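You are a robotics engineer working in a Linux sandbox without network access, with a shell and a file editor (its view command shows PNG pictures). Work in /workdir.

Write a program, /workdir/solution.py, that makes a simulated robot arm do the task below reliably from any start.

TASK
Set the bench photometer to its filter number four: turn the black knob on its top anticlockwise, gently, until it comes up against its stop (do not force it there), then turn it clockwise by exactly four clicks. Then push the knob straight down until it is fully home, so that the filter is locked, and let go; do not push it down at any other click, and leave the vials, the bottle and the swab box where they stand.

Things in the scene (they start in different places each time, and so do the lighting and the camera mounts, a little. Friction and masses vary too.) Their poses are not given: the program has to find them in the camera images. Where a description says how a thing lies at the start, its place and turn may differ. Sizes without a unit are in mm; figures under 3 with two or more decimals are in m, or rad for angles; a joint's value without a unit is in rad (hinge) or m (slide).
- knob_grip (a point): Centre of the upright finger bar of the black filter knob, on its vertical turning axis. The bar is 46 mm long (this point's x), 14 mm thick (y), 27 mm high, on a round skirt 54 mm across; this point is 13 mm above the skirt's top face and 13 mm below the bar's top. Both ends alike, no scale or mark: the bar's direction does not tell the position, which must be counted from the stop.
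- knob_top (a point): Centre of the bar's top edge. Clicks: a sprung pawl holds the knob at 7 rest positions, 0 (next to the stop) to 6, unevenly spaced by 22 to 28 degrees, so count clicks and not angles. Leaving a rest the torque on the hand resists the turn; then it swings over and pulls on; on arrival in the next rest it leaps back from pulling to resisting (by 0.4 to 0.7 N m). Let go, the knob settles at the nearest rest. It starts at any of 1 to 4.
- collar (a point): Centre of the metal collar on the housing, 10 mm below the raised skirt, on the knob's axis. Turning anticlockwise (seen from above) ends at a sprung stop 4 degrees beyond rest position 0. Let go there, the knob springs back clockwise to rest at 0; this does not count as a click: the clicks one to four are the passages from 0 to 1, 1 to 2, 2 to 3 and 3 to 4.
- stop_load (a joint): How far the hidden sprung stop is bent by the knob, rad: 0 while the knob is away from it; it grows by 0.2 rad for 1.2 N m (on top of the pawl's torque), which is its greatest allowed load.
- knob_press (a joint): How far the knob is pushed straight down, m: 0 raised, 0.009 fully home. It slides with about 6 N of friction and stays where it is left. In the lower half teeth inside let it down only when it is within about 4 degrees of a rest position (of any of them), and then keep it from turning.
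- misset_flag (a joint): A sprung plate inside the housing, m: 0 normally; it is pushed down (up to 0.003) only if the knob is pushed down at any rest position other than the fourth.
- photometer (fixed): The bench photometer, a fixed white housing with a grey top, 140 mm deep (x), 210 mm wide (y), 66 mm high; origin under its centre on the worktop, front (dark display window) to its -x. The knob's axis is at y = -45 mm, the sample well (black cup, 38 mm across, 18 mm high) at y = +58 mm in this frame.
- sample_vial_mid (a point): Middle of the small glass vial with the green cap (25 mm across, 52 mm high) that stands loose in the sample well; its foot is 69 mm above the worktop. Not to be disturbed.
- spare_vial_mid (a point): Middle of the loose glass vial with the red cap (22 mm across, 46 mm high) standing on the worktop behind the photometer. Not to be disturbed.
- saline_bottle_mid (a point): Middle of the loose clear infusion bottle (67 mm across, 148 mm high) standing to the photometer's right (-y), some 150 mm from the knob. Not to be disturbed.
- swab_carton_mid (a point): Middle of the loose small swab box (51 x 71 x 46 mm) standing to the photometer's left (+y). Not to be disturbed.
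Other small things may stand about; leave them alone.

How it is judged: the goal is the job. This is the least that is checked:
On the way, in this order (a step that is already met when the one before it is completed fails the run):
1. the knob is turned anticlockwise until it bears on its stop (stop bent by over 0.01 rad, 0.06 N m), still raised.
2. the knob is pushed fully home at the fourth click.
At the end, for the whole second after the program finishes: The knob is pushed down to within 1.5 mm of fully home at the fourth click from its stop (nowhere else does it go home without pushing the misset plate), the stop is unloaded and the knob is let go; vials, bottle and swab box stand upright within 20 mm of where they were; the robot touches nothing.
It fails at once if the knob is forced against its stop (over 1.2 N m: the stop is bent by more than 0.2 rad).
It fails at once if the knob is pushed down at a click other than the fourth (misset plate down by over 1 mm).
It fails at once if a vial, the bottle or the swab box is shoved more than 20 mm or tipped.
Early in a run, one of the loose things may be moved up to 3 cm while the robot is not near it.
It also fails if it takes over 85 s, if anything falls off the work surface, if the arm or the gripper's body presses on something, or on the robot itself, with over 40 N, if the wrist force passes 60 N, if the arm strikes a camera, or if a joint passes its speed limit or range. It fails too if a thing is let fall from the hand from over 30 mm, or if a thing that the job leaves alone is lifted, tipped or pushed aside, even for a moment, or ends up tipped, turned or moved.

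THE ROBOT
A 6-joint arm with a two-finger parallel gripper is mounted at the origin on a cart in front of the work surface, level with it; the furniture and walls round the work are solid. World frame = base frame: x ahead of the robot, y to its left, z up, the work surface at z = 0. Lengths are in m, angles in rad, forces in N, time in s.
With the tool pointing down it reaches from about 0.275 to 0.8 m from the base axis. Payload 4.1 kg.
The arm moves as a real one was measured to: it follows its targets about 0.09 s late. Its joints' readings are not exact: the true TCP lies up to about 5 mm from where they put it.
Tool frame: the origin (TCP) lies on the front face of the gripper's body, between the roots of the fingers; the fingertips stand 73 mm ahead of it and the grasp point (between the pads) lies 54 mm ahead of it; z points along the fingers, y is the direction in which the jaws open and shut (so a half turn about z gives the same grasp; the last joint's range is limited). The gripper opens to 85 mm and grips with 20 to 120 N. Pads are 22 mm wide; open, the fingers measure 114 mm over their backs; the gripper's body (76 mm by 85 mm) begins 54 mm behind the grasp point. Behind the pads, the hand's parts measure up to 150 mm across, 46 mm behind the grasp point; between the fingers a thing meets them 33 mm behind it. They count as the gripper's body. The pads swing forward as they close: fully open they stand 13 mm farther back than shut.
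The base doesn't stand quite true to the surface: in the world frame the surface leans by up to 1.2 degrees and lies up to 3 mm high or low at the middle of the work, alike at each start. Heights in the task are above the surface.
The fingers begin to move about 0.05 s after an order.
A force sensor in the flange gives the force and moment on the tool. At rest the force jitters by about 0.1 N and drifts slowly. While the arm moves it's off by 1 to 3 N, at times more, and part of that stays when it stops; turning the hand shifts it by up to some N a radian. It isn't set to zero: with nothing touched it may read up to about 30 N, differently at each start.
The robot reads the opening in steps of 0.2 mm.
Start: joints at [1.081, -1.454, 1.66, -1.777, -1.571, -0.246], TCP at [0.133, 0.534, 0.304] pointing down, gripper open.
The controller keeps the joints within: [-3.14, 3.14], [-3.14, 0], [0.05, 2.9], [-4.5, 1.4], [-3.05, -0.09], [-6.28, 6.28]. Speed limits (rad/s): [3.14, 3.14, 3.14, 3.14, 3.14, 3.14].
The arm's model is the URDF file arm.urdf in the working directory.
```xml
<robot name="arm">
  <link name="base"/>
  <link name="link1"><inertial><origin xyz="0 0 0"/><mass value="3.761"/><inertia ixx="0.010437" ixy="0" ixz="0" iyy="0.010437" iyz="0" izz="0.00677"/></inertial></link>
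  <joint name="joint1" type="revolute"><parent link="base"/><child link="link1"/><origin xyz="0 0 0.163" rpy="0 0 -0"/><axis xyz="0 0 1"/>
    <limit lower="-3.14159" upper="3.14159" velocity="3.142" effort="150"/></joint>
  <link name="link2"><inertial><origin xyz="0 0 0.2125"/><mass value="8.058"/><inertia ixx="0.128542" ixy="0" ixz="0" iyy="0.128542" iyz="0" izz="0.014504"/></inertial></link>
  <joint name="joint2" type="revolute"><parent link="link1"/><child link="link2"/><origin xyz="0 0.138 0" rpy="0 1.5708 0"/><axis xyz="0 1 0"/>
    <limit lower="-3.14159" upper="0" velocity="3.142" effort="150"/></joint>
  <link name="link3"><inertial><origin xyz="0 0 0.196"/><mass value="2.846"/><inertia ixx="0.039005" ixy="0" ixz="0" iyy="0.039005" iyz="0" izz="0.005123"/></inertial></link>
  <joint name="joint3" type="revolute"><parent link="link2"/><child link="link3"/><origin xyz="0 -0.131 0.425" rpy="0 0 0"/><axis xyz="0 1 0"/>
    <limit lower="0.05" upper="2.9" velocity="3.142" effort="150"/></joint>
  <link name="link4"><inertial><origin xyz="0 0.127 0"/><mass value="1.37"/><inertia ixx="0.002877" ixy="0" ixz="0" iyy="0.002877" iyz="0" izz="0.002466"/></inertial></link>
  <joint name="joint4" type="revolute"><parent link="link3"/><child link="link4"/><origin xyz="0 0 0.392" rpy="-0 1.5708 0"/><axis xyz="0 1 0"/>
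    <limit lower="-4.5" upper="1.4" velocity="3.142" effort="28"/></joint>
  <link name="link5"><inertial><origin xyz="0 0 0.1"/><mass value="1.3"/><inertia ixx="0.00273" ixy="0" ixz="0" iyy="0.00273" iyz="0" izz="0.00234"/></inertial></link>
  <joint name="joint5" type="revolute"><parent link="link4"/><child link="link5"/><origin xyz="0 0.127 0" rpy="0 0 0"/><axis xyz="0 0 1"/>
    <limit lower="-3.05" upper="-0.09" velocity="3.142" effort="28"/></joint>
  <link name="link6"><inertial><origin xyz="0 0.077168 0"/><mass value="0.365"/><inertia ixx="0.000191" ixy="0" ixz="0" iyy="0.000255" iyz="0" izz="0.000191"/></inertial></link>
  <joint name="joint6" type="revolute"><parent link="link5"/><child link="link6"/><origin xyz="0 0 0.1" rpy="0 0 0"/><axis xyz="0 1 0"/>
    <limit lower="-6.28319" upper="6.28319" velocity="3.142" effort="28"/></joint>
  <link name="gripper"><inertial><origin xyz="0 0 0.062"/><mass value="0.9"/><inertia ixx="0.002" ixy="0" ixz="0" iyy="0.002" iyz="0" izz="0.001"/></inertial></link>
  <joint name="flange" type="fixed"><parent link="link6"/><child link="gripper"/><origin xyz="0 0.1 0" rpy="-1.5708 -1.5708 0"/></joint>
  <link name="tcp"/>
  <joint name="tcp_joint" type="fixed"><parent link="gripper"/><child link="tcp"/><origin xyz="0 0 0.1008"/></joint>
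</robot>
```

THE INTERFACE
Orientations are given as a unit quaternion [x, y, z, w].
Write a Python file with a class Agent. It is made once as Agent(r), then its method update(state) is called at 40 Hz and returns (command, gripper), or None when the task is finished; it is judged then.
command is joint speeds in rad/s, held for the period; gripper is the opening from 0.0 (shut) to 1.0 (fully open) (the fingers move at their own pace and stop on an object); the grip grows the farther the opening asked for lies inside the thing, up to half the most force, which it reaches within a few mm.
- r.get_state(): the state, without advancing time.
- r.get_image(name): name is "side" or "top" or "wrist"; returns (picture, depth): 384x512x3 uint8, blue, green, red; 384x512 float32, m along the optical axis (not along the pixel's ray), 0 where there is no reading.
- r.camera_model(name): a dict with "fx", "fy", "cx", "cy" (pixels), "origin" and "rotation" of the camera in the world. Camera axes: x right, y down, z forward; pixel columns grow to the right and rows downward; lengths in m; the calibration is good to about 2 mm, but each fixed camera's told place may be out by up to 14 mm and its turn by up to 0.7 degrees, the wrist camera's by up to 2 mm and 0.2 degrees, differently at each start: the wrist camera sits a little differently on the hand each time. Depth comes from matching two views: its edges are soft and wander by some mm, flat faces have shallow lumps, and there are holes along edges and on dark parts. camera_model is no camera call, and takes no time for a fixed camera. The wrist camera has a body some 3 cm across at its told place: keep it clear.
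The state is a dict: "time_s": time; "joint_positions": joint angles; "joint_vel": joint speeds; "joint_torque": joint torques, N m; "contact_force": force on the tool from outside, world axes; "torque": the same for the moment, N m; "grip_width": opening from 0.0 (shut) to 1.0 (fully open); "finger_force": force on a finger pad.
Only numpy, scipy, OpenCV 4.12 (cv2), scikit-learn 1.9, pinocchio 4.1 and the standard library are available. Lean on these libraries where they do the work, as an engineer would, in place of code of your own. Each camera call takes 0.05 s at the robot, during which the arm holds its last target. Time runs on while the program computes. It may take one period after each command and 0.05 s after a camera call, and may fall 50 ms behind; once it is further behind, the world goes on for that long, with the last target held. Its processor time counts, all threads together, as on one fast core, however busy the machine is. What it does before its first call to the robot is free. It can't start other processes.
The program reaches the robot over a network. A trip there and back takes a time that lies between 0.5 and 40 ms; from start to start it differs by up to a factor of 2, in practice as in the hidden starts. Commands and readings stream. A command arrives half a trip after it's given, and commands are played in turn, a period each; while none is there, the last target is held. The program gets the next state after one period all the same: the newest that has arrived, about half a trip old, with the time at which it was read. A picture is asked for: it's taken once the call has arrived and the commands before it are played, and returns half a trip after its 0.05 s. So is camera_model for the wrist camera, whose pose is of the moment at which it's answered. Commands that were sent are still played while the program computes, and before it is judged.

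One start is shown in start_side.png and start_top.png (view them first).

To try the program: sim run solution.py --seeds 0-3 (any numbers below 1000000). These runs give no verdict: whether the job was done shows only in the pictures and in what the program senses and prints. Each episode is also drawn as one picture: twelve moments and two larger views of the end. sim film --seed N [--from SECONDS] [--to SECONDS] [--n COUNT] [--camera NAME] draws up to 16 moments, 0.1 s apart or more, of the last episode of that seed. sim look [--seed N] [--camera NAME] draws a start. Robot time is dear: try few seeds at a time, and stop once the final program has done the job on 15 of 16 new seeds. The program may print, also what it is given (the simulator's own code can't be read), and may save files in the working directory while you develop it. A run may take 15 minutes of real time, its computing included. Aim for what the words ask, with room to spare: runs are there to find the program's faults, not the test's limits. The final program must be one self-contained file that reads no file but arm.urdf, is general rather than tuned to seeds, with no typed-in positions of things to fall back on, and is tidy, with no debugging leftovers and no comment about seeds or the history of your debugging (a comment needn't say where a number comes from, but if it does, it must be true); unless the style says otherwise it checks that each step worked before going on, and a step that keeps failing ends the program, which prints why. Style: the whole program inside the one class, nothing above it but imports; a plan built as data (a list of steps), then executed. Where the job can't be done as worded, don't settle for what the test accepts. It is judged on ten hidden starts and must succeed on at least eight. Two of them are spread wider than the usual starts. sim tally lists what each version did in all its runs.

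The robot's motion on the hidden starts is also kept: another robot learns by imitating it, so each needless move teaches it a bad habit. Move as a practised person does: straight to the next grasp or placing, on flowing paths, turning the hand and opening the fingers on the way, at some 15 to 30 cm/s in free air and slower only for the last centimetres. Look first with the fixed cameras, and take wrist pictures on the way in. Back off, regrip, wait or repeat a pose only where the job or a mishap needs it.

View /workdir/start_side.png

View /workdir/start_top.png

```bash
cd /workdir; ls -la; sim --help; sim run --help; sim look --help; sim film --help; nproc
```

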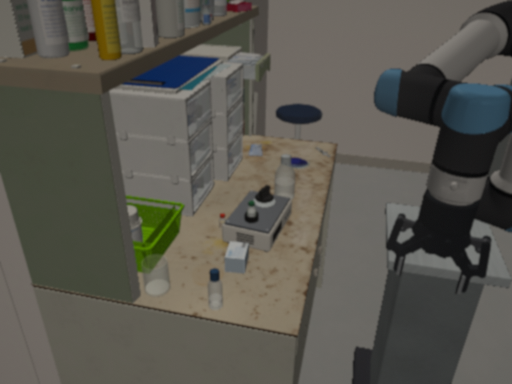

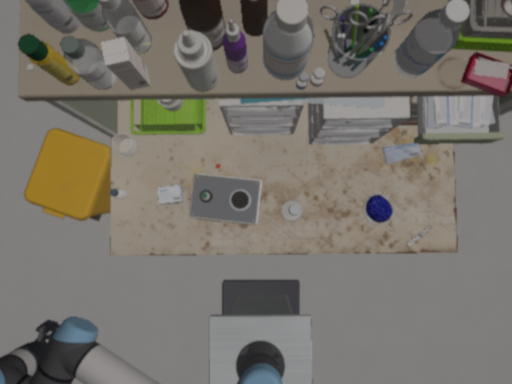

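```text
total 428
drwxr-xr-x  3 agent agent   4096 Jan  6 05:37 .
drwxr-xr-x 23 root  root    4096 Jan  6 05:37 ..
-rw-r--r--  1 agent agent   2853 Jan  1  1970 arm.urdf
drwxr-xr-x  2 agent agent   4096 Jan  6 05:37 pics
-rw-r--r--  1 agent agent 199815 Jan  1  1970 start_side.png
-rw-r--r--  1 agent agent 219436 Jan  1  1970 start_top.png
usage: sim [-h] {run,look,film,tally} ...

positional arguments:
  {run,look,film,tally}

options:
  -h, --help            show this help message and exit
usage: sim run [-h] [--seeds SEEDS] [--film] program

positional arguments:
  program

options:
  -h, --help     show this help message and exit
  --seeds SEEDS
  --film
usage: sim look [-h] [--seed SEED] [--camera CAMERA]

options:
  -h, --help       show this help message and exit
  --seed SEED
  --camera CAMERA
usage: sim film [-h] [--seed SEED] [--from START] [--to STOP] [--n N]
                [--camera CAMERA]

options:
  -h, --help       show this help message and exit
  --seed SEED
  --from START
  --to STOP
  --n N
  --camera CAMERA
4
```

```bash
cd /workdir; mkdir -p dev; cat > probe.py <<'E'
import numpy as np, pickle, time, os
class Agent:
    def __init__(s,r):
        s.r=r
    def update(s,st):
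        d={}
        for n in ['top','side','wrist']:
            d[n]=(s.r.get_image(n),s.r.camera_model(n))
        d['st']=st
        f='dev/p_%d.pkl'%(time.time()*1000)
        pickle.dump(d,open(f,'wb'))
        print(f,st)
        for n in ['top','side','wrist']: print(d[n][1])
        return None
E
time sim run probe.py --seeds 0-5; ls dev pics; sim tally
```

```text
seed 0: ran (1.51 s)
  peaks (forces smoothed over 0.04 s; joint_speed as a share of its limit): {'wrist_N': 0.03, 'joint_speed': 0.0}
  printed:
    dev/p_1799214044786.pkl {'time_s': 0.0, 'joint_positions': array([ 1.080888, -1.4535  ,  1.66002 , -1.777296, -1.5708  , -0.24612 ]), 'joint_vel': array([ 0.00037715, -0.0002808 , -0.00062564, -0.00058632, -0.00033088,
            0.00021907]), 'joint_torque': array([ 1.92382198e-01, -2.82730669e+01, -2.26464719e+01, -2.52199087e+00,
            4.96100505e-04,  4.61116345e-03]), 'contact_force': array([  7.43543899,  14.40894106, -24.14250452]), 'torque': array([ 0.3742343 , -0.45419636, -0.1551639 ]), 'finger_force': 0.0, 'grip_width': 0.9997306791569087}
    {'fx': 451.5679826999975, 'fy': 451.5679826999975, 'cx': 256.2801609012622, 'cy': 194.06810345740416, 'origin': array([0.4511286 , 0.01719127, 1.40479365]), 'rotation': array([-0.70559946,  0.70778477, -0.02322498,  0.02511444])}
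    {'fx': 438.1790576225813, 'fy': 438.1790576225813, 'cx': 259.2266005888759, 'cy': 186.92667064294955, 'origin': array([0.24845803, 1.14863409, 0.68500803]), 'rotation': array([-0.09090605,  0.84788124, -0.51841011,  0.06390966])}
    {'fx': 371.0301242596941, 'fy': 371.0301242596941, 'cx': 259.0645834657761, 'cy': 197.21450347311648, 'origin': array([0.14409879, 0.60089518, 0.37352749]), 'rotation': array([ 0.98339629, -0.12099207, -0.0164449 ,  0.13424686])}
seed 1: ran (1.48 s)
  peaks (forces smoothed over 0.04 s; joint_speed as a share of its limit): {'wrist_N': 0.03, 'joint_speed': 0.0}
  printed:
    dev/p_1799214044851.pkl {'time_s': 0.0, 'joint_positions': array([ 1.0809  , -1.4535  ,  1.659996, -1.777308, -1.5708  , -0.246096]), 'joint_vel': array([-9.29249033e-05,  5.05735045e-05, -5.25382979e-04, -3.31700050e-04,
            9.77197812e-04,  8.12196666e-04]), 'joint_torque': array([ 1.94880015e-01, -2.82881712e+01, -2.26407710e+01, -2.52028029e+00,
            1.32244201e-02,  1.07301320e-02]), 'contact_force': array([  2.17833791, -13.65231212,  -6.22320078]), 'torque': array([-0.1524639 ,  0.04622698, -0.14552012]), 'finger_force': 0.0, 'grip_width': 0.9997306791569087}
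    {'fx': 451.5679826999975, 'fy': 451.5679826999975, 'cx': 256.2801609012622, 'cy': 194.06810345740416, 'origin': array([0.44107033, 0.0095602 , 1.39387466]), 'rotation': array([-0.70015417,  0.71364405, -0.01472805,  0.01671514])}
    {'fx': 438.1790576225813, 'fy': 438.1790576225813, 'cx': 259.2266005888759, 'cy': 186.92667064294955, 'origin': array([0.26613055, 1.15270579, 0.70928439]), 'rotation': array([-0.08389807,  0.85233847, -0.51312061,  0.05645785])}
    {'fx': 371.0301242596941, 'fy': 371.0301242596941, 'cx': 259.0645834657761, 'cy': 197.21450347311648, 'origin': array([0.14409806, 0.60089537, 0.37352486]), 'rotation': array([ 0.98339628, -0.12099214, -0.01644487,  0.13424687])}
seed 2: ran (1.49 s)
  peaks (forces smoothed over 0.04 s; joint_speed as a share of its limit): {'wrist_N': 0.03, 'joint_speed': 0.0}
  printed:
    dev/p_1799214044835.pkl {'time_s': 0.0, 'joint_positions': array([ 1.080912, -1.4535  ,  1.660008, -1.777296, -1.570812, -0.246084]), 'joint_vel': array([-1.77694739e-04, -3.73841238e-04,  4.87374748e-04, -5.81456723e-05,
            6.47817553e-04, -2.80772449e-04]), 'joint_torque': array([ 1.92423577e-01, -2.82983245e+01, -2.26469220e+01, -2.52222049e+00,
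            1.54126629e-03, -8.29335202e-03]), 'contact_force': array([ -0.55487335,  -5.27156843, -20.69604979]), 'torque': array([ 0.15040425,  0.29427932, -0.07808075]), 'finger_force': 0.0, 'grip_width': 0.9997306791569087}
    {'fx': 451.5679826999975, 'fy': 451.5679826999975, 'cx': 256.2801609012622, 'cy': 194.06810345740416, 'origin': array([ 0.43414804, -0.0019279 ,  1.43160256]), 'rotation': array([-0.6956318 ,  0.71753559, -0.02125758,  0.02805682])}
    {'fx': 438.1790576225813, 'fy': 438.1790576225813, 'cx': 259.2266005888759, 'cy': 186.92667064294955, 'origin': array([0.27344192, 1.1525942 , 0.70582607]), 'rotation': array([-0.08636371,  0.8518328 , -0.51162991,  0.07181244])}
    {'fx': 371.0301242596941, 'fy': 371.0301242596941, 'cx': 259.0645834657761, 'cy': 197.21450347311648, 'origin': array([0.14409766, 0.60089835, 0.3735217 ]), 'rotation': array([ 0.98339629, -0.12099207, -0.01644484,  0.13424687])}
seed 3: ran (1.48 s)
  peaks (forces smoothed over 0.04 s; joint_speed as a share of its limit): {'wrist_N': 0.03, 'joint_speed': 0.0}
  printed:
    dev/p_1799214044925.pkl {'time_s': 0.0, 'joint_positions': array([ 1.0809  , -1.4535  ,  1.659996, -1.777296, -1.570788, -0.246096]), 'joint_vel': array([-2.89642677e-04,  2.70384768e-04,  1.29490190e-04,  7.71697364e-05,
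            1.01634706e-04, -1.21138360e-04]), 'joint_torque': array([ 1.82783020e-01, -2.83153830e+01, -2.26495170e+01, -2.50929793e+00,
            6.97669823e-03, -1.64803524e-03]), 'contact_force': array([ 6.77551558, -0.06943267,  0.5503431 ]), 'torque': array([-0.00169699, -0.08775779, -0.04680593]), 'finger_force': 0.0, 'grip_width': 0.9997306791569087}
    {'fx': 451.5679826999975, 'fy': 451.5679826999975, 'cx': 256.2801609012622, 'cy': 194.06810345740416, 'origin': array([ 0.44850443, -0.00183144,  1.42491082]), 'rotation': array([-0.70251998,  0.71118648, -0.01770198,  0.01913397])}
    {'fx': 438.1790576225813, 'fy': 438.1790576225813, 'cx': 259.2266005888759, 'cy': 186.92667064294955, 'origin': array([0.24779036, 1.15371684, 0.70378294]), 'rotation': array([-0.11247169,  0.84774485, -0.51512996,  0.05761872])}
    {'fx': 371.0301242596941, 'fy': 371.0301242596941, 'cx': 259.0645834657761, 'cy': 197.21450347311648, 'origin': array([0.14409855, 0.60089648, 0.37352587]), 'rotation': array([ 0.98339629, -0.12099207, -0.01644484,  0.13424687])}
seed 4: ran (1.49 s)
  peaks (forces smoothed over 0.04 s; joint_speed as a share of its limit): {'wrist_N': 0.03, 'joint_speed': 0.0}
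  printed:
    dev/p_1799214048791.pkl {'time_s': 0.0, 'joint_positions': array([ 1.0809  , -1.4535  ,  1.660008, -1.777296, -1.5708  , -0.246096]), 'joint_vel': array([-3.70665250e-05,  9.17127750e-05, -1.38253743e-04, -6.06836782e-04,
           -7.78243260e-05,  3.80765456e-04]), 'joint_torque': array([ 1.90414802e-01, -2.83072615e+01, -2.26495686e+01, -2.51765271e+00,
           -8.75982592e-03, -6.29937723e-03]), 'contact_force': array([-16.81488667,  -1.36798449,  -5.10831116]), 'torque': array([ 0.01393374,  0.53209657, -0.17833586]), 'finger_force': 0.0, 'grip_width': 0.9997306791569087}
    {'fx': 451.5679826999975, 'fy': 451.5679826999975, 'cx': 256.2801609012622, 'cy': 194.06810345740416, 'origin': array([0.44463348, 0.00762198, 1.386917  ]), 'rotation': array([-0.69321768,  0.71983131, -0.02597633,  0.02484693])}
    {'fx': 438.1790576225813, 'fy': 438.1790576225813, 'cx': 259.2266005888759, 'cy': 186.92667064294955, 'origin': array([0.25571898, 1.15122796, 0.71056677]), 'rotation': array([-0.11226215,  0.8460493 , -0.51811678,  0.05614981])}
    {'fx': 371.0301242596941, 'fy': 371.0301242596941, 'cx': 259.0645834657761, 'cy': 197.21450347311648, 'origin': array([0.14409782, 0.6008943 , 0.37352476]), 'rotation': array([ 0.98339629, -0.12099207, -0.01644484,  0.13424687])}
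seed 5: ran (1.49 s)
  peaks (forces smoothed over 0.04 s; joint_speed as a share of its limit): {'wrist_N': 0.03, 'joint_speed': 0.0}
  printed:
    dev/p_1799214048770.pkl {'time_s': 0.0, 'joint_positions': array([ 1.080912, -1.4535  ,  1.660008, -1.77732 , -1.570788, -0.246108]), 'joint_vel': array([ 0.00022194,  0.00064816, -0.00027631, -0.00091013,  0.00044543,
            0.00020838]), 'joint_torque': array([ 1.91554142e-01, -2.83283724e+01, -2.26611056e+01, -2.51234376e+00,
           -1.18513181e-02,  5.36633169e-03]), 'contact_force': array([  3.34633395, -16.96565975,  -3.29955308]), 'torque': array([-1.00309617, -0.33327996,  0.68990984]), 'finger_force': 0.0, 'grip_width': 0.9997306791569087}
    {'fx': 451.5679826999975, 'fy': 451.5679826999975, 'cx': 256.2801609012622, 'cy': 194.06810345740416, 'origin': array([0.42035009, 0.00561535, 1.42052692]), 'rotation': array([-0.69738923,  0.71557613, -0.02814637,  0.02840503])}
    {'fx': 438.1790576225813, 'fy': 438.1790576225813, 'cx': 259.2266005888759, 'cy': 186.92667064294955, 'origin': array([0.27374865, 1.14259411, 0.69860339]), 'rotation': array([-0.08022262,  0.85458153, -0.50910682,  0.06375725])}
    {'fx': 371.0301242596941, 'fy': 371.0301242596941, 'cx': 259.0645834657761, 'cy': 197.21450347311648, 'origin': array([0.14409817, 0.60089839, 0.3735234 ]), 'rotation': array([ 0.98339629, -0.12099207, -0.01644484,  0.13424687])}
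6 run
dev:
p_1799214044786.pkl
p_1799214044835.pkl
p_1799214044851.pkl
p_1799214044925.pkl
p_1799214048770.pkl
p_1799214048791.pkl

pics:
version 1, probe.py: 6 runs, on seeds 0-5; peak wrist force 0 N, highest fall 0 mm, largest shift of a thing to be left alone 0 mm
The program as it stands hasn't run.

real	0m9.333s
user	0m0.026s
sys	0m0.000s
```

```bash
cd /workdir; cat > dev/v.py <<'E'
import numpy as np,pickle,glob,cv2
from scipy.spatial.transform import Rotation as R
def cloud(dep,m):
    v,u=np.indices(dep.shape)
    p=np.stack([(u-m['cx'])/m['fx']*dep,(v-m['cy'])/m['fy']*dep,dep],-1)
    return p@R.from_quat(m['rotation']).as_matrix().T+m['origin']
if __name__=='__main__':
  rows=[]
  for f in sorted(glob.glob('dev/p_*.pkl')):
    d=pickle.load(open(f,'rb'))
    (im,dep),m=d['top']; P=cloud(dep,m)
    h=cv2.applyColorMap(np.clip((P[...,2]+.02)/.18*255,0,255).astype('u1'),cv2.COLORMAP_TURBO); h[dep==0]=0
    s=np.s_[130:270,140:340]
    rows.append(cv2.resize(np.hstack([im[s],h[s]]),None,fx=2.4,fy=2.4,interpolation=cv2.INTER_NEAREST))
  cv2.imwrite('dev/a.png',np.hstack([np.vstack(rows[:3]),np.vstack(rows[3:6])]))
E
python dev/v.py
```

View /workdir/dev/a.png

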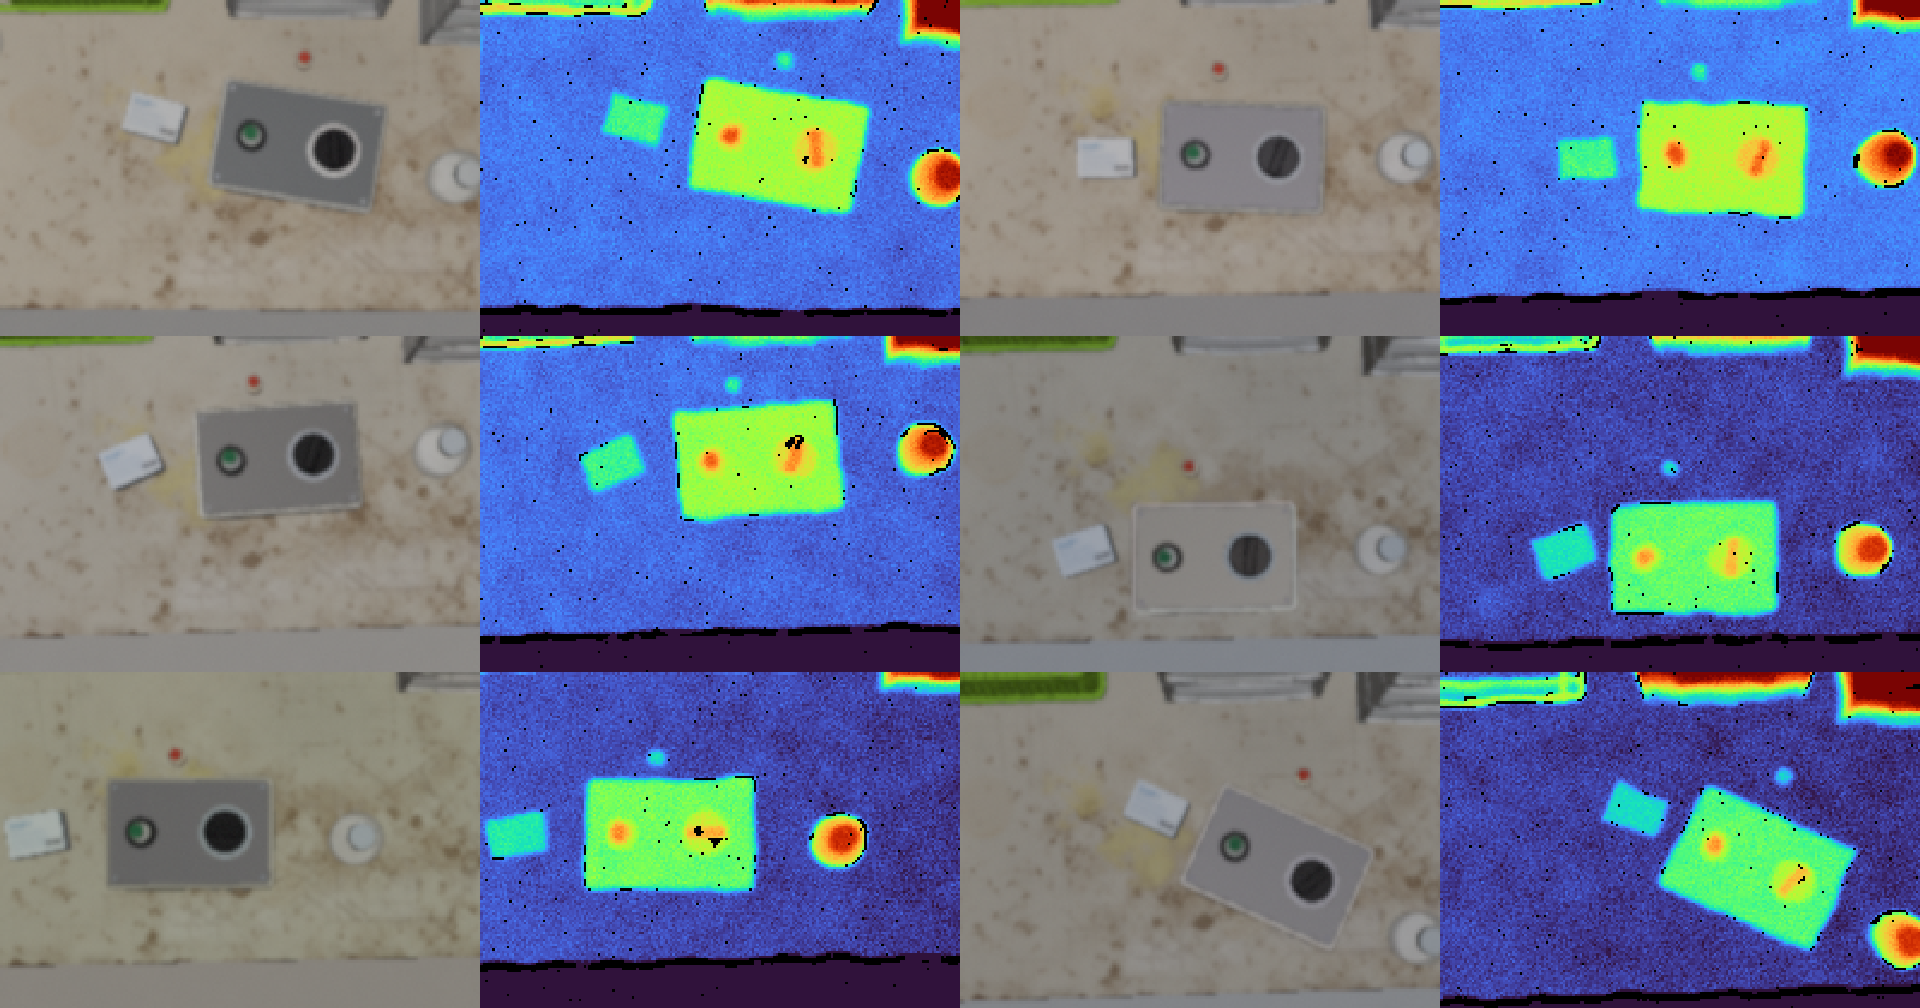

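```bash
cd /workdir; cat > dev/g.py <<'E'
import sys; sys.path.insert(0,'dev')
from v import *
import pinocchio as pin
np.set_printoptions(precision=4,suppress=True)
M=pin.buildModelFromUrdf('arm.urdf');D=M.createData()
for f in sorted(glob.glob('dev/p_*.pkl')):
    d=pickle.load(open(f,'rb'))
    (im,dep),m=d['top']; P=cloud(dep,m)
    k=(dep>0)&(P[...,2]>.35)&(P[...,0]>.3)&(abs(P[...,1])<.3)
    print('shelf',np.percentile(P[k][:,0],[.1,1,5]),np.percentile(P[k][:,2],[1,10,50]))
pin.framesForwardKinematics(M,D,d['st']['joint_positions'])
T=D.oMf[M.getFrameId('tcp')];print(T)
m=d['wrist'][1]; C=pin.SE3(R.from_quat(m['rotation']).as_matrix(),m['origin']);print(T.inverse()*C)
out=np.full((900,1800,3),255,'u1')
for n in ['top','side']:
    (im,dep),m=d[n]; P=cloud(dep,m)[dep>0]; c=im[dep>0]
    k=(P[:,0]>-.1)&(P[:,0]<1.0)&(P[:,2]>-.1)&(P[:,2]<1.)&(abs(P[:,1]-.1)<.55); P=P[k];c=c[k]
    out[(800-P[:,2]*800).astype(int),(P[:,0]*800+90).astype(int)]=c
    out[(800-P[:,0]*800).astype(int),(1430-P[:,1]*800).astype(int)]=c
cv2.imwrite('dev/a.png',cv2.erode(out,np.ones((2,2))))
E
python dev/g.py
```

View /workdir/dev/a.png

```text
shelf [0.6874 0.698  0.7094] [0.3649 0.5222 0.5738]
shelf [0.6917 0.7009 0.7112] [0.3645 0.5214 0.5743]
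shelf [0.676  0.6864 0.6928] [0.3531 0.5102 0.5619]
shelf [0.6844 0.694  0.7028] [0.3661 0.525  0.5769]
shelf [0.6828 0.6949 0.7016] [0.3546 0.5108 0.5622]
shelf [0.6751 0.6882 0.6948] [0.3522 0.5084 0.5649]
  R =
    0.241389     0.970429 -5.69031e-07
    0.970429    -0.241389 -1.64448e-05
-1.60958e-05  3.41738e-06           -1
  p = 0.132748 0.533719   0.3039

  R =
 -0.00102331    -0.963418       -0.268
    0.999999  -0.00102301 -0.000140729
-0.000138586       -0.268     0.963419
  p =   0.0679277 -0.00520071  -0.0696263
```

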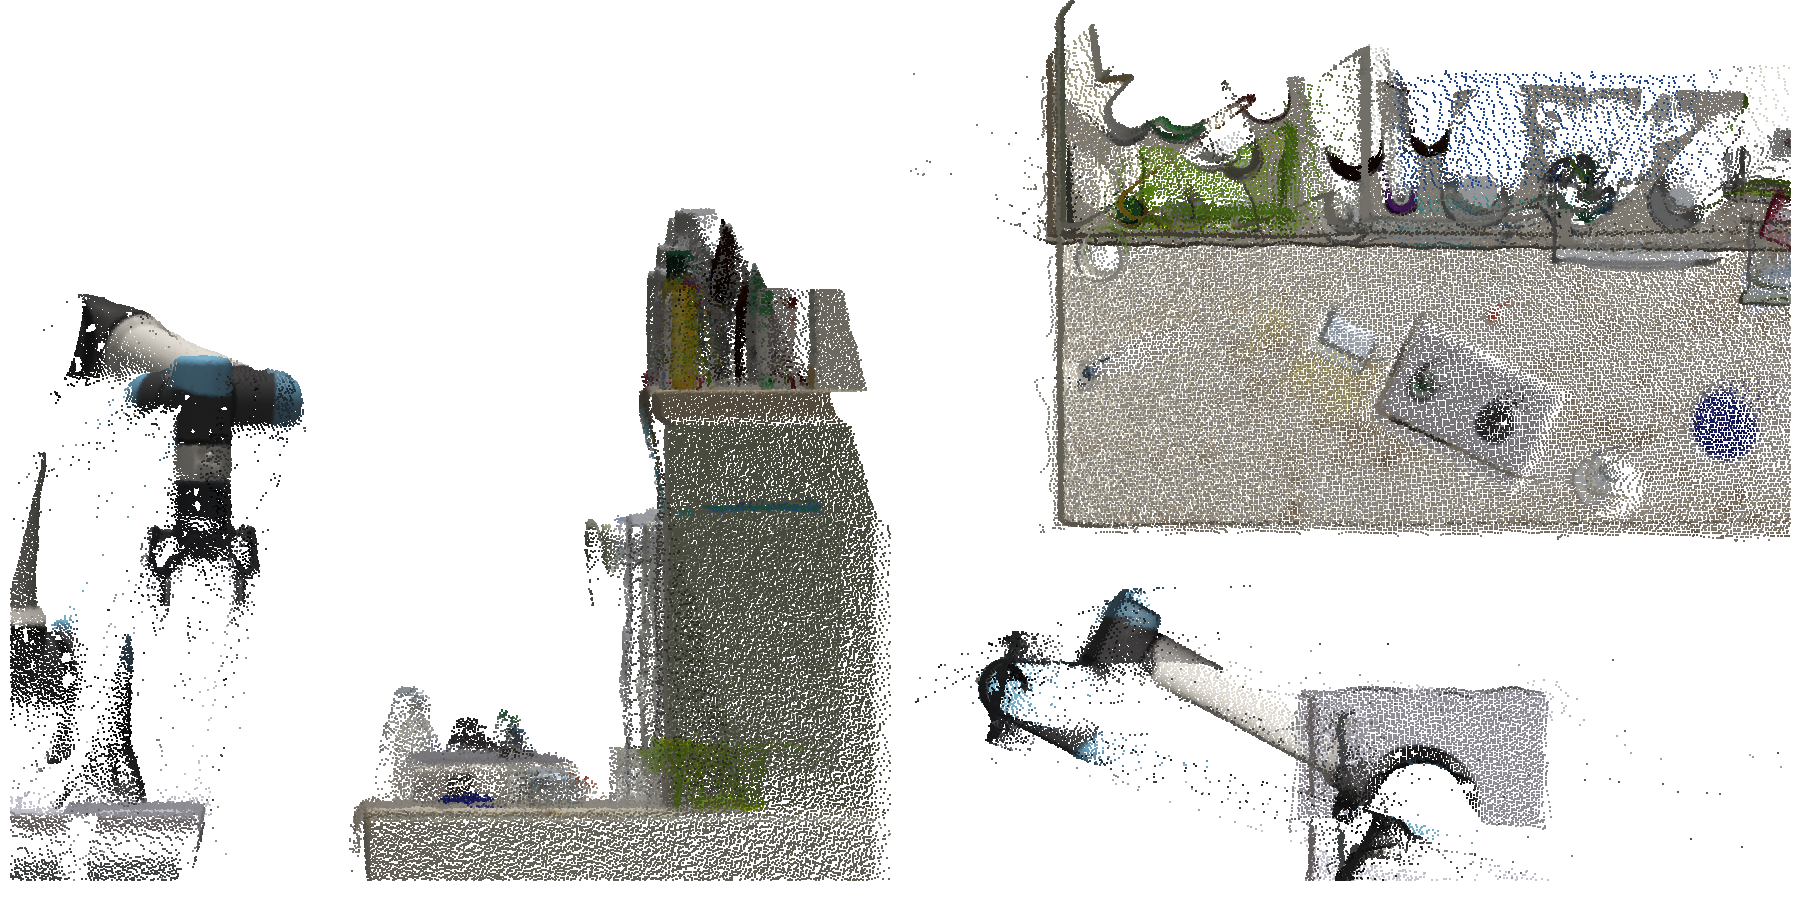

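```bash
cd /workdir; cat > probe.py <<'E'
import numpy as np, pickle, time, cv2
import pinocchio as pin
from scipy.spatial.transform import Rotation
from scipy.interpolate import CubicHermiteSpline
class Agent:
    DT=.025
    def __init__(s,r):
        s.r=r; s.M=pin.buildModelFromUrdf('arm.urdf'); s.D=s.M.createData(); s.f=s.M.getFrameId('tcp'); s.g=s.run(); s.open=1.;s.log=[];s.pics=[]
    def update(s,st):
        s.st=st
        o=next(s.g,None); s.log.append((st,s.q.copy()))
        if o is None: pickle.dump(dict(log=s.log,pics=s.pics,top=s.top,knob=s.knob),open('dev/w_%d.pkl'%(time.time()*1000),'wb'))
        return o
    def fk(s,q):
        pin.framesForwardKinematics(s.M,s.D,q); return s.D.oMf[s.f].copy()
    def cmd(s,pose):
        s.pose=pose
        Rg=Rotation.from_euler('xz',[np.pi,pose[3]]).as_matrix(); q=s.q.copy()
        for _ in range(2):
            T=s.fk(q); J=pin.computeFrameJacobian(s.M,s.D,q,s.f,pin.LOCAL_WORLD_ALIGNED)
            q+=np.linalg.solve(J,np.r_[pose[:3]-T.translation,pin.log3(Rg@T.rotation.T)])
        v=(q-s.q)/s.DT; s.q=q; return v,s.open
    def move(s,goal,T,v0=np.zeros(4),v1=np.zeros(4)):
        n=round(T/s.DT); c=CubicHermiteSpline([0,T],[s.pose,goal],[v0,v1])
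        for i in range(n): yield s.cmd(c((i+1)*s.DT))
    def pic(s):
        a=s.r.get_state(); m0=s.r.camera_model('wrist'); b=s.r.get_state(); im=s.r.get_image('wrist'); c=s.r.get_state(); m1=s.r.camera_model('wrist'); d=s.r.get_state()
        print([round(x['time_s'],4) for x in (a,b,c,d)],m0['origin'],m1['origin'])
        s.pics.append((im,m0,m1,(a,b,c,d)))
    def run(s):
        s.q=s.st['joint_positions'].copy(); T=s.fk(s.q); s.pose=np.r_[T.translation,np.arctan2(T.rotation[1,0],T.rotation[0,0])]
        im,dep=s.r.get_image('top'); m=s.r.camera_model('top'); s.top=((im,dep),m)
        v,u=np.indices(dep.shape)
        P=np.stack([(u-m['cx'])/m['fx']*dep,(v-m['cy'])/m['fy']*dep,dep],-1)@Rotation.from_quat(m['rotation']).as_matrix().T+m['origin']
        k=(dep>0)&(abs(P[...,2])<.035)&(P[...,0]>.3); h=P[...,2]-np.median(P[k][:,2])
        mk=cv2.morphologyEx(((h>.054)&(h<.08)).astype('u1'),cv2.MORPH_OPEN,np.ones((3,3)))
        c=max(cv2.findContours(mk,cv2.RETR_EXTERNAL,cv2.CHAIN_APPROX_SIMPLE)[0],key=cv2.contourArea)
        ins=cv2.fillConvexPoly(np.zeros_like(mk),cv2.convexHull(c),1)>0; g=im.mean(2)
        dt=cv2.distanceTransform((ins&(g<.7*np.median(g[ins]))).astype('u1'),cv2.DIST_L2,5)
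        xy=np.median(P[(dt>dt.max()-3)&(dep>0)],0); s.knob=xy; print(xy)
        s.open=.55; dn=np.array([0,0,-.08,0])
        yield from s.move(np.r_[xy[:2],.26,0],3,v1=dn); s.pic()
        for z in (.26,.23,.205):
            yield from s.move(np.r_[xy[:2],z,0],.4)
            for i in range(14): yield s.cmd(s.pose)
            s.pic()
E
sim run probe.py --seeds 0-3
cat > dev/w.py <<'E'
import sys; sys.path.insert(0,'dev')
from v import *
rows=[]
for f in sorted(glob.glob('dev/w_*.pkl')):
    d=pickle.load(open(f,'rb')); r=[]
    print(f,d['log'][-1][0]['joint_positions']-d['log'][-1][1])
    for i in (0,3):
        (im,dep),m,_,_=d['pics'][i]; P=cloud(dep,m)
        h=cv2.applyColorMap(np.clip((P[...,2]-.05)/.08*255,0,255).astype('u1'),cv2.COLORMAP_TURBO); h[dep==0]=0
        r+=[im,h]
    rows.append(np.hstack(r))
cv2.imwrite('dev/a.png',np.vstack(rows))
E
python dev/w.py
```

View /workdir/dev/a.png

```text
seed 0: ran (6.99 s)
  peaks (forces smoothed over 0.04 s; joint_speed as a share of its limit): {'wrist_N': 0.95, 'joint_speed': 0.27}
  printed:
    [ 0.54660602 -0.04450201  0.10991247]
    [3.0583, 3.075, 3.1333, 3.15] [ 0.61335775 -0.03745182  0.33585778] [ 0.61428778 -0.03900943  0.3310691 ]
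    [3.9, 3.9167, 3.9833, 3.9917] [ 0.61453871 -0.03929758  0.32963549] [ 0.6145387  -0.03929758  0.3296355 ]
    [4.7417, 4.7583, 4.825, 4.8417] [ 0.61454032 -0.03929832  0.2996284 ] [ 0.61453965 -0.03929793  0.29963334]
    [5.5917, 5.6, 5.6667, 5.6833] [ 0.61454053 -0.03929842  0.27462859] [ 0.61454016 -0.03929809  0.27463322]
seed 1: ran (6.92 s)
  peaks (forces smoothed over 0.04 s; joint_speed as a share of its limit): {'wrist_N': 0.92, 'joint_speed': 0.22}
  printed:
    [0.49411947 0.07710989 0.10031038]
    [3.0583, 3.075, 3.1333, 3.1417] [0.56101613 0.08383964 0.33584341] [0.56176384 0.08262479 0.33142023]
    [3.8917, 3.9083, 3.9667, 3.9667] [0.56204416 0.08231134 0.32961789] [0.56204415 0.08231142 0.32961791]
    [4.7167, 4.725, 4.7833, 4.7917] [0.56204517 0.08231109 0.29961176] [0.56204459 0.08231135 0.29961572]
    [5.5417, 5.55, 5.6083, 5.6167] [0.56204485 0.08231104 0.2746121 ] [0.5620445  0.08231134 0.27461593]
seed 2: ran (6.94 s)
  peaks (forces smoothed over 0.04 s; joint_speed as a share of its limit): {'wrist_N': 0.96, 'joint_speed': 0.27}
  printed:
    [ 0.56964316 -0.03221946  0.10921093]
    [3.0583, 3.0667, 3.1333, 3.1417] [ 0.63632955 -0.02521894  0.33584445] [ 0.63726783 -0.02666926  0.33142157]
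    [3.8917, 3.9083, 3.9667, 3.975] [ 0.63757526 -0.0270232   0.32962373] [ 0.63757521 -0.02702316  0.3296236 ]
    [4.725, 4.7417, 4.8, 4.8083] [ 0.63757651 -0.02702371  0.29961652] [ 0.63757599 -0.02702342  0.29962119]
    [5.5583, 5.5667, 5.625, 5.6417] [ 0.63757657 -0.02702375  0.27461697] [ 0.63757613 -0.02702345  0.27462123]
seed 3: ran (6.93 s)
  peaks (forces smoothed over 0.04 s; joint_speed as a share of its limit): {'wrist_N': 0.93, 'joint_speed': 0.28}
  printed:
    [ 0.51405458 -0.04500028  0.11325464]
    [3.0583, 3.0667, 3.125, 3.1333] [ 0.58087037 -0.03793465  0.33579193] [ 0.5816886  -0.03941381  0.33142132]
    [3.8833, 3.8917, 3.95, 3.9667] [ 0.58198152 -0.03980057  0.32962054] [ 0.58198149 -0.03980057  0.32962046]
    [4.7167, 4.7333, 4.7917, 4.8] [ 0.58198246 -0.03980109  0.29961419] [ 0.58198188 -0.03980065  0.29961823]
    [5.55, 5.5667, 5.625, 5.6333] [ 0.58198216 -0.03980103  0.27461464] [ 0.58198174 -0.03980068  0.27461879]
seed 0 drawn, picture: /workdir/pics/film_10_0.png
seed 1 drawn, picture: /workdir/pics/film_10_1.png
seed 2 drawn, picture: /workdir/pics/film_10_2.png
seed 3 drawn, picture: /workdir/pics/film_10_3.png
4 run
dev/w_1799215505320.pkl [-7.59847866e-06  1.15062000e-05  9.63179680e-06 -6.72435468e-06
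 -7.12370316e-06 -2.32716816e-05]
dev/w_1799215505379.pkl [-1.68886824e-05  1.03592997e-05  9.87565582e-06  7.01145229e-06
 -7.32153072e-06 -8.56188671e-06]
dev/w_1799215505391.pkl [ 8.34243763e-06  3.51715111e-06 -2.82648181e-05  1.52372825e-05
 -7.15049592e-06  2.86692346e-05]
dev/w_1799215505515.pkl [-4.64961317e-06  1.04236473e-05 -8.91411443e-06  1.31007331e-05
  4.81074650e-06 -2.03228164e-05]
```

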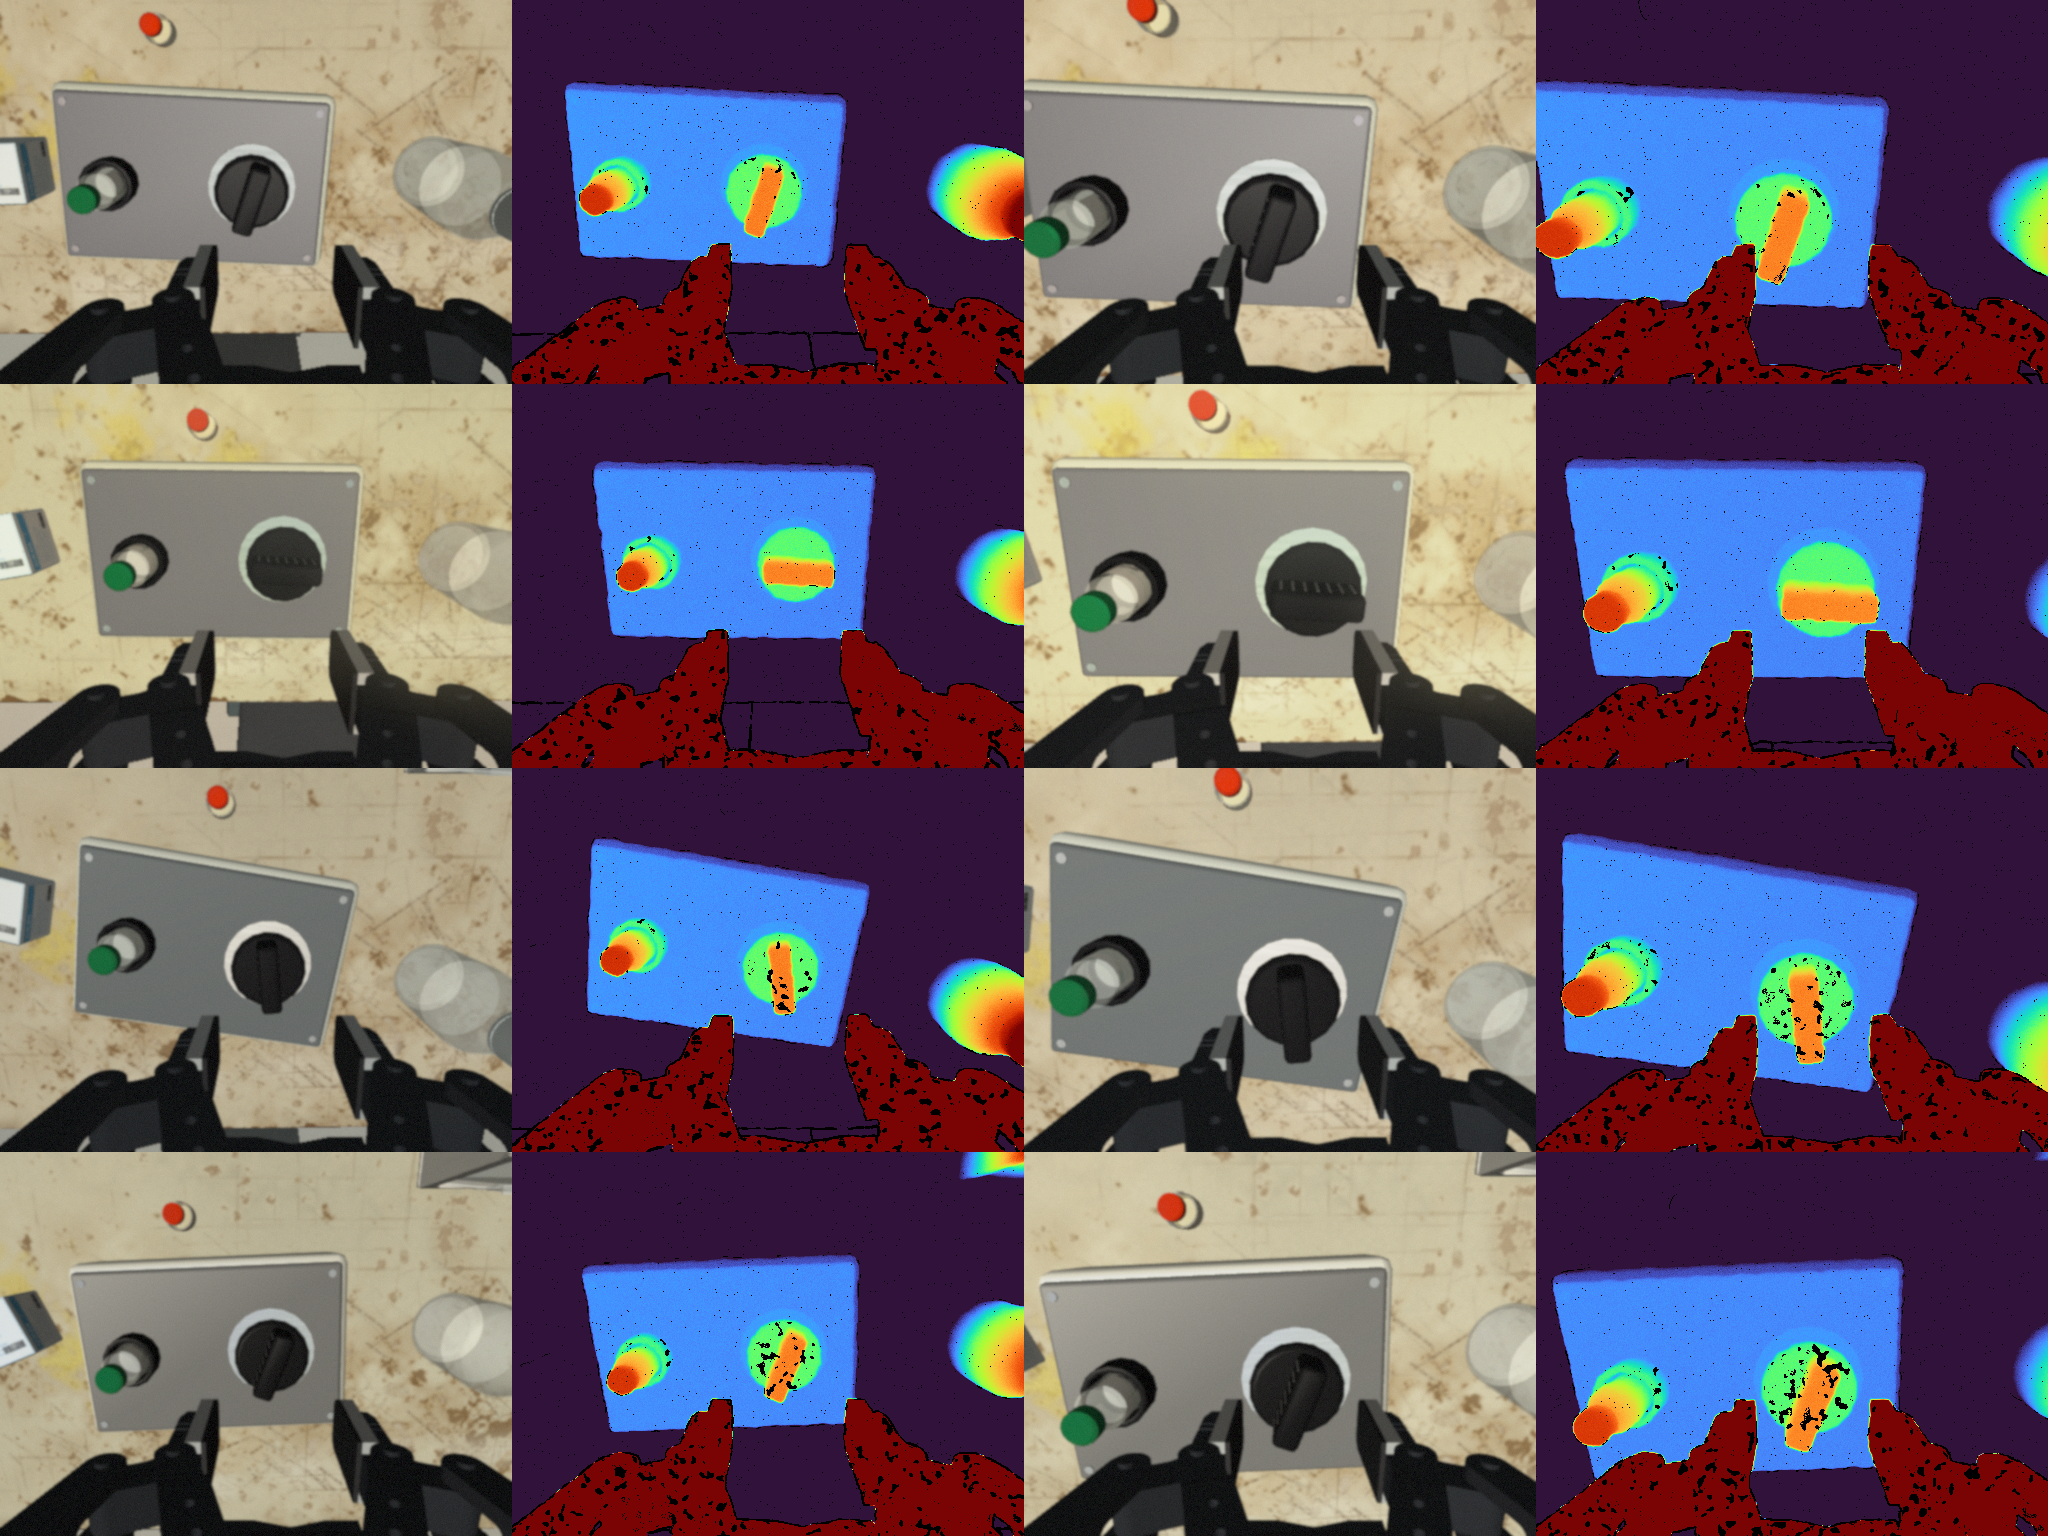

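```bash
cd /workdir; cat > dev/e.py <<'E'
import sys; sys.path.insert(0,'dev')
from v import *
np.set_printoptions(precision=2,suppress=True,linewidth=200)
def plane(p,tols):
    A=np.c_[p[:,:2],np.ones(len(p))]; c=np.array([0,0,np.median(p[:,2])])
    for t in tols:
        k=abs(A@c-p[:,2])<t; c=np.linalg.lstsq(A[k],p[k,2],rcond=None)[0]
    return c
for f in sorted(glob.glob('dev/w_*.pkl')):
    d=pickle.load(open(f,'rb')); print(f)
    for i,((im,dep),m0,m1,ts) in enumerate(d['pics']):
      for m in ([m0,m1] if i==0 else [m0]):
        P=cloud(dep,m)[dep>0]; r=np.hypot(*(P[:,:2]-d['knob'][:2]).T)
        c=plane(P[(r<.12)&(abs(P[:,2]-.066)<.02)],[.004,.002,.001]); h=P[:,2]-P[:,:2]@c[:2]-c[2]
        b=(r<.06)&(h>.036)&(h<.05); s=(r<.06)&(h>.013)&(h<.021)
        (cx,cy),(w,l),a=cv2.minAreaRect((P[b,:2]*1000).astype('f4'))
        H=cv2.convexHull((P[s,:2]*1000).astype('f4'))[:,0]; cc=cv2.minEnclosingCircle(H)
        print(i,'tilt',np.degrees(c[:2]),'lid',np.array([c@[cx,cy,1000],np.median(h[b])*1e3,np.median(h[s])*1e3]),'bar',np.array([cx,cy,w,l,a]),'skirt',np.r_[cc[0],cc[1]])
    L=d['log']; F=np.array([np.r_[s['contact_force'],s['torque']] for s,_ in L]); print((F-F[-1])[[0,40,80,110,120,130,145,160,175,190,200]].T, F[-8:].std(0)*100)
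E
python dev/e.py
```

```text
dev/w_1799215505320.pkl
0 tilt [0.16 0.39] lid [64.46 45.51 19.66] bar [502.45 -26.03  25.11  71.77  55.84] skirt [503.08 -28.09  38.25]
0 tilt [0.15 0.4 ] lid [60.12 45.51 19.66] bar [502.59 -26.81  25.11  73.34  55.67] skirt [505.4  -25.42  39.31]
1 tilt [0.15 0.4 ] lid [63.81 45.57 19.69] bar [489.79 -49.28  77.83  66.87  55.63] skirt [509.23 -33.08  30.99]
2 tilt [0.16 0.39] lid [63.92 45.55 19.69] bar [492.73 -33.45  66.25  70.56  39.87] skirt [507.41 -27.92  35.18]
3 tilt [0.15 0.38] lid [63.85 45.63 19.72] bar [492.53 -46.2   78.01  70.05  47.09] skirt [494.45 -38.01  46.8 ]
[[-0.25 -0.22 -0.81  0.33 -0.29 -0.21 -0.27  0.66 -0.11  0.2  -0.31]
 [ 1.49  2.09  0.94 -0.1  -0.24  0.   -0.1   0.18 -0.04 -0.06  0.23]
 [ 0.2  -1.24  0.28 -0.06  0.03  0.37  0.23  0.36  0.54  0.03 -0.55]
 [ 0.02  0.04  0.   -0.04 -0.06 -0.    0.   -0.    0.01  0.01  0.01]
 [ 0.01  0.02 -0.   -0.03 -0.04  0.01 -0.   -0.01  0.   -0.   -0.  ]
 [-0.05 -0.05 -0.02  0.   -0.   -0.    0.   -0.   -0.   -0.   -0.  ]] [22.68 18.23 24.83  0.51  0.22  0.21]
dev/w_1799215505379.pkl
0 tilt [0.12 0.34] lid [63.79 45.53 19.68] bar [484.28  72.59  80.07  51.49  86.49] skirt [485.33  82.44  49.57]
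0 tilt [0.1  0.34] lid [59.39 45.53 19.68] bar [484.9   71.62  80.07  51.49  86.32] skirt [485.97  81.46  49.57]
1 tilt [0.15 0.34] lid [63.36 45.48 19.74] bar [486.43  75.21  98.97  48.99  89.22] skirt [500.45  64.1   29.33]
2 tilt [0.12 0.33] lid [63.41 45.55 19.68] bar [485.4   76.16  53.39  88.98  15.99] skirt [482.17  77.73  49.65]
3 tilt [0.12 0.34] lid [63.44 45.47 19.7 ] bar [481.58  75.33  99.98  58.26  86.12] skirt [479.61  79.15  52.84]
[[ 3.76  2.04 -0.   -0.13  0.07 -0.38 -0.55 -0.46 -0.39 -0.66 -0.71]
 [-0.58 -1.15 -0.83 -0.61 -1.   -0.24 -0.22 -0.89 -0.51 -0.1  -0.3 ]
 [-0.6  -0.28 -0.65  0.21 -0.29 -0.43 -0.69 -0.04 -0.84  0.32 -0.74]
 [-0.12 -0.09 -0.06 -0.04 -0.05  0.01  0.    0.   -0.    0.01  0.  ]
 [-0.05 -0.02  0.01 -0.02 -0.04  0.    0.01  0.01  0.    0.01  0.01]
 [ 0.08  0.04  0.    0.    0.01  0.    0.   -0.   -0.    0.01  0.  ]] [17.75 17.42 22.02  0.41  0.18  0.32]
dev/w_1799215505391.pkl
0 tilt [0.19 0.48] lid [64.38 45.52 19.67] bar [530.49 -30.72  61.42  43.43   5.03] skirt [530.66 -35.34  39.16]
0 tilt [0.17 0.49] lid [59.58 45.52 19.67] bar [526.57 -35.96  40.01  73.98  51.85] skirt [530.28 -34.56  41.4 ]
1 tilt [0.16 0.47] lid [63.87 45.51 19.64] bar [536.61 -31.9   50.74  40.46   4.86] skirt [531.16 -34.4   39.39]
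2 tilt [0.17 0.47] lid [63.74 45.61 19.68] bar [525.25 -47.19  77.62  60.74  53.58] skirt [520.56 -43.66  45.95]
3 tilt [0.16 0.46] lid [63.79 45.62 19.73] bar [529.38 -45.28  84.19  61.62  62.96] skirt [522.88 -45.07  51.53]
[[-3.59 -2.92 -0.03  0.7   1.02  0.42  0.26  0.49  0.26  0.3   0.46]
 [ 4.47  4.98  2.05 -0.02 -0.47 -0.16 -0.1  -0.48 -0.52  0.01 -0.14]
 [ 0.14 -0.04  0.23  0.12  0.46  0.36  0.3   1.32  0.23  0.23 -0.16]
 [ 0.25  0.22  0.03 -0.06 -0.07 -0.01 -0.   -0.02 -0.01 -0.01 -0.  ]
 [-0.13 -0.1  -0.07 -0.03 -0.07  0.    0.   -0.01 -0.01  0.    0.  ]
 [-0.08 -0.08 -0.04 -0.   -0.01  0.01  0.   -0.01  0.   -0.01  0.  ]] [25.   16.84 22.7   0.52  0.61  0.28]
dev/w_1799215505515.pkl
0 tilt [0.21 0.21] lid [64.18 45.44 19.6 ] bar [547.19 -40.76  65.29  40.61  28.93] skirt [555.01 -34.21  31.49]
0 tilt [0.19 0.21] lid [59.79 45.44 19.6 ] bar [548.   -41.92  65.29  40.61  28.76] skirt [555.83 -35.39  31.49]
1 tilt [0.21 0.2 ] lid [63.71 45.44 19.58] bar [558.05 -28.82  48.58  90.09   2.18] skirt [552.41 -26.45  38.1 ]
2 tilt [0.2  0.22] lid [63.64 45.42 19.64] bar [558.02 -38.21  99.18  49.42  76.17] skirt [540.24 -32.56  48.3 ]
3 tilt [0.18 0.21] lid [63.62 45.41 19.59] bar [548.87 -33.79  87.32  67.13  59.36] skirt [542.76 -26.14  45.85]
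[[ 1.56  0.56  1.14 -0.09 -0.04  0.47  0.09  0.49  0.4   0.04  0.1 ]
 [ 0.58  0.15 -0.88 -0.68 -0.86 -0.35 -0.24  0.13  0.   -0.06  0.28]
 [-0.59 -0.32 -1.4  -0.88  0.07 -0.18 -0.2  -0.01 -0.2  -0.34 -0.86]
 [-0.22 -0.1  -0.03 -0.05 -0.06 -0.01 -0.   -0.01 -0.   -0.    0.  ]
 [ 0.35  0.32  0.12 -0.01 -0.04  0.    0.01  0.01  0.   -0.    0.01]
 [-0.06 -0.06 -0.03 -0.01 -0.01  0.01 -0.01 -0.01  0.   -0.01 -0.01]] [13.64 22.21 19.84  0.43  0.38  0.36]
```

```bash
cd /workdir; python - <<'E'
s=open('dev/e.py').read()
s=s.replace("s=(r<.06)&(h>.013)&(h<.021)","s=(r<.06)&(h>.016)&(h<.023); b=big(P,b); s=big(P,s)").replace("h>.036","h>.041")
s=s.replace("for f in sorted","""from sklearn.cluster import DBSCAN
def big(P,k):
    i=np.flatnonzero(k); l=DBSCAN(.003,min_samples=10).fit_predict(P[i]); return i[l>=0]
for f in sorted""")
s=s[:s.index("    L=d['log']")]
open('dev/e.py','w').write(s)
E
python dev/e.py
```

```text
dev/w_1799215505320.pkl
0 tilt [0.16 0.39] lid [64.45 45.61 19.78] bar [513.67 -32.68  14.11  46.32  72.51] skirt [513.48 -32.71  26.93]
0 tilt [0.15 0.4 ] lid [60.1  45.61 19.78] bar [514.44 -33.93  14.11  46.32  72.34] skirt [514.24 -33.96  26.93]
1 tilt [0.15 0.4 ] lid [63.98 45.65 19.8 ] bar [514.41 -33.42  13.92  45.49  70.98] skirt [514.07 -33.24  26.75]
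2 tilt [0.16 0.39] lid [63.98 45.63 19.8 ] bar [513.95 -33.2   14.08  46.42  71.29] skirt [513.83 -33.91  27.19]
3 tilt [0.15 0.38] lid [63.99 45.72 19.83] bar [514.08 -33.32  14.21  46.44  71.21] skirt [513.9  -33.48  27.01]
dev/w_1799215505379.pkl
0 tilt [0.12 0.34] lid [63.79 45.67 19.84] bar [502.02  66.3   44.38  14.74  85.97] skirt [501.71  66.51  26.9 ]
0 tilt [0.1  0.34] lid [59.39 45.67 19.84] bar [502.62  65.27  44.38  14.74  85.8 ] skirt [502.31  65.49  26.9 ]
1 tilt [0.15 0.34] lid [63.34 45.63 19.88] bar [502.7   65.72  44.79  15.4   87.93] skirt [502.06  66.34  26.89]
2 tilt [0.12 0.33] lid [63.39 45.71 19.8 ] bar [502.65  65.52  44.97  14.8   87.76] skirt [502.12  66.04  27.16]
3 tilt [0.12 0.34] lid [63.42 45.62 19.81] bar [502.32  65.61  45.96  15.03  87.08] skirt [502.03  65.98  27.31]
dev/w_1799215505391.pkl
0 tilt [0.19 0.48] lid [64.29 45.63 19.8 ] bar [539.45 -44.46  45.69  13.98   6.15] skirt [539.08 -44.29  26.92]
0 tilt [0.17 0.49] lid [59.54 45.63 19.8 ] bar [540.25 -45.75  45.69  13.98   5.97] skirt [539.87 -45.58  26.92]
1 tilt [0.16 0.47] lid [63.77 45.62 19.79] bar [539.85 -44.96  46.35  13.49   6.32] skirt [539.39 -44.25  26.97]
2 tilt [0.17 0.47] lid [63.8  45.69 19.77] bar [539.34 -45.12  46.76  13.76   4.44] skirt [539.72 -44.88  26.93]
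3 tilt [0.16 0.46] lid [63.82 45.7  19.84] bar [539.5  -44.89  47.23  13.87   5.63] skirt [539.05 -43.82  27.83]
dev/w_1799215505515.pkl
0 tilt [0.21 0.21] lid [64.25 45.59 19.76] bar [559.66 -34.41  14.36  46.31  69.55] skirt [559.76 -34.39  26.72]
0 tilt [0.19 0.21] lid [59.86 45.59 19.76] bar [560.49 -35.6   14.36  46.31  69.38] skirt [560.58 -35.58  26.72]
1 tilt [0.21 0.2 ] lid [63.7  45.55 19.73] bar [559.95 -34.68  14.38  46.04  68.47] skirt [560.36 -34.78  26.68]
2 tilt [0.2  0.22] lid [63.67 45.54 19.76] bar [560.24 -34.59  14.35  46.15  69.98] skirt [560.12 -34.48  27.15]
3 tilt [0.18 0.21] lid [63.65 45.52 19.7 ] bar [560.05 -34.76  14.61  46.33  70.41] skirt [560.1  -34.82  27.05]
```

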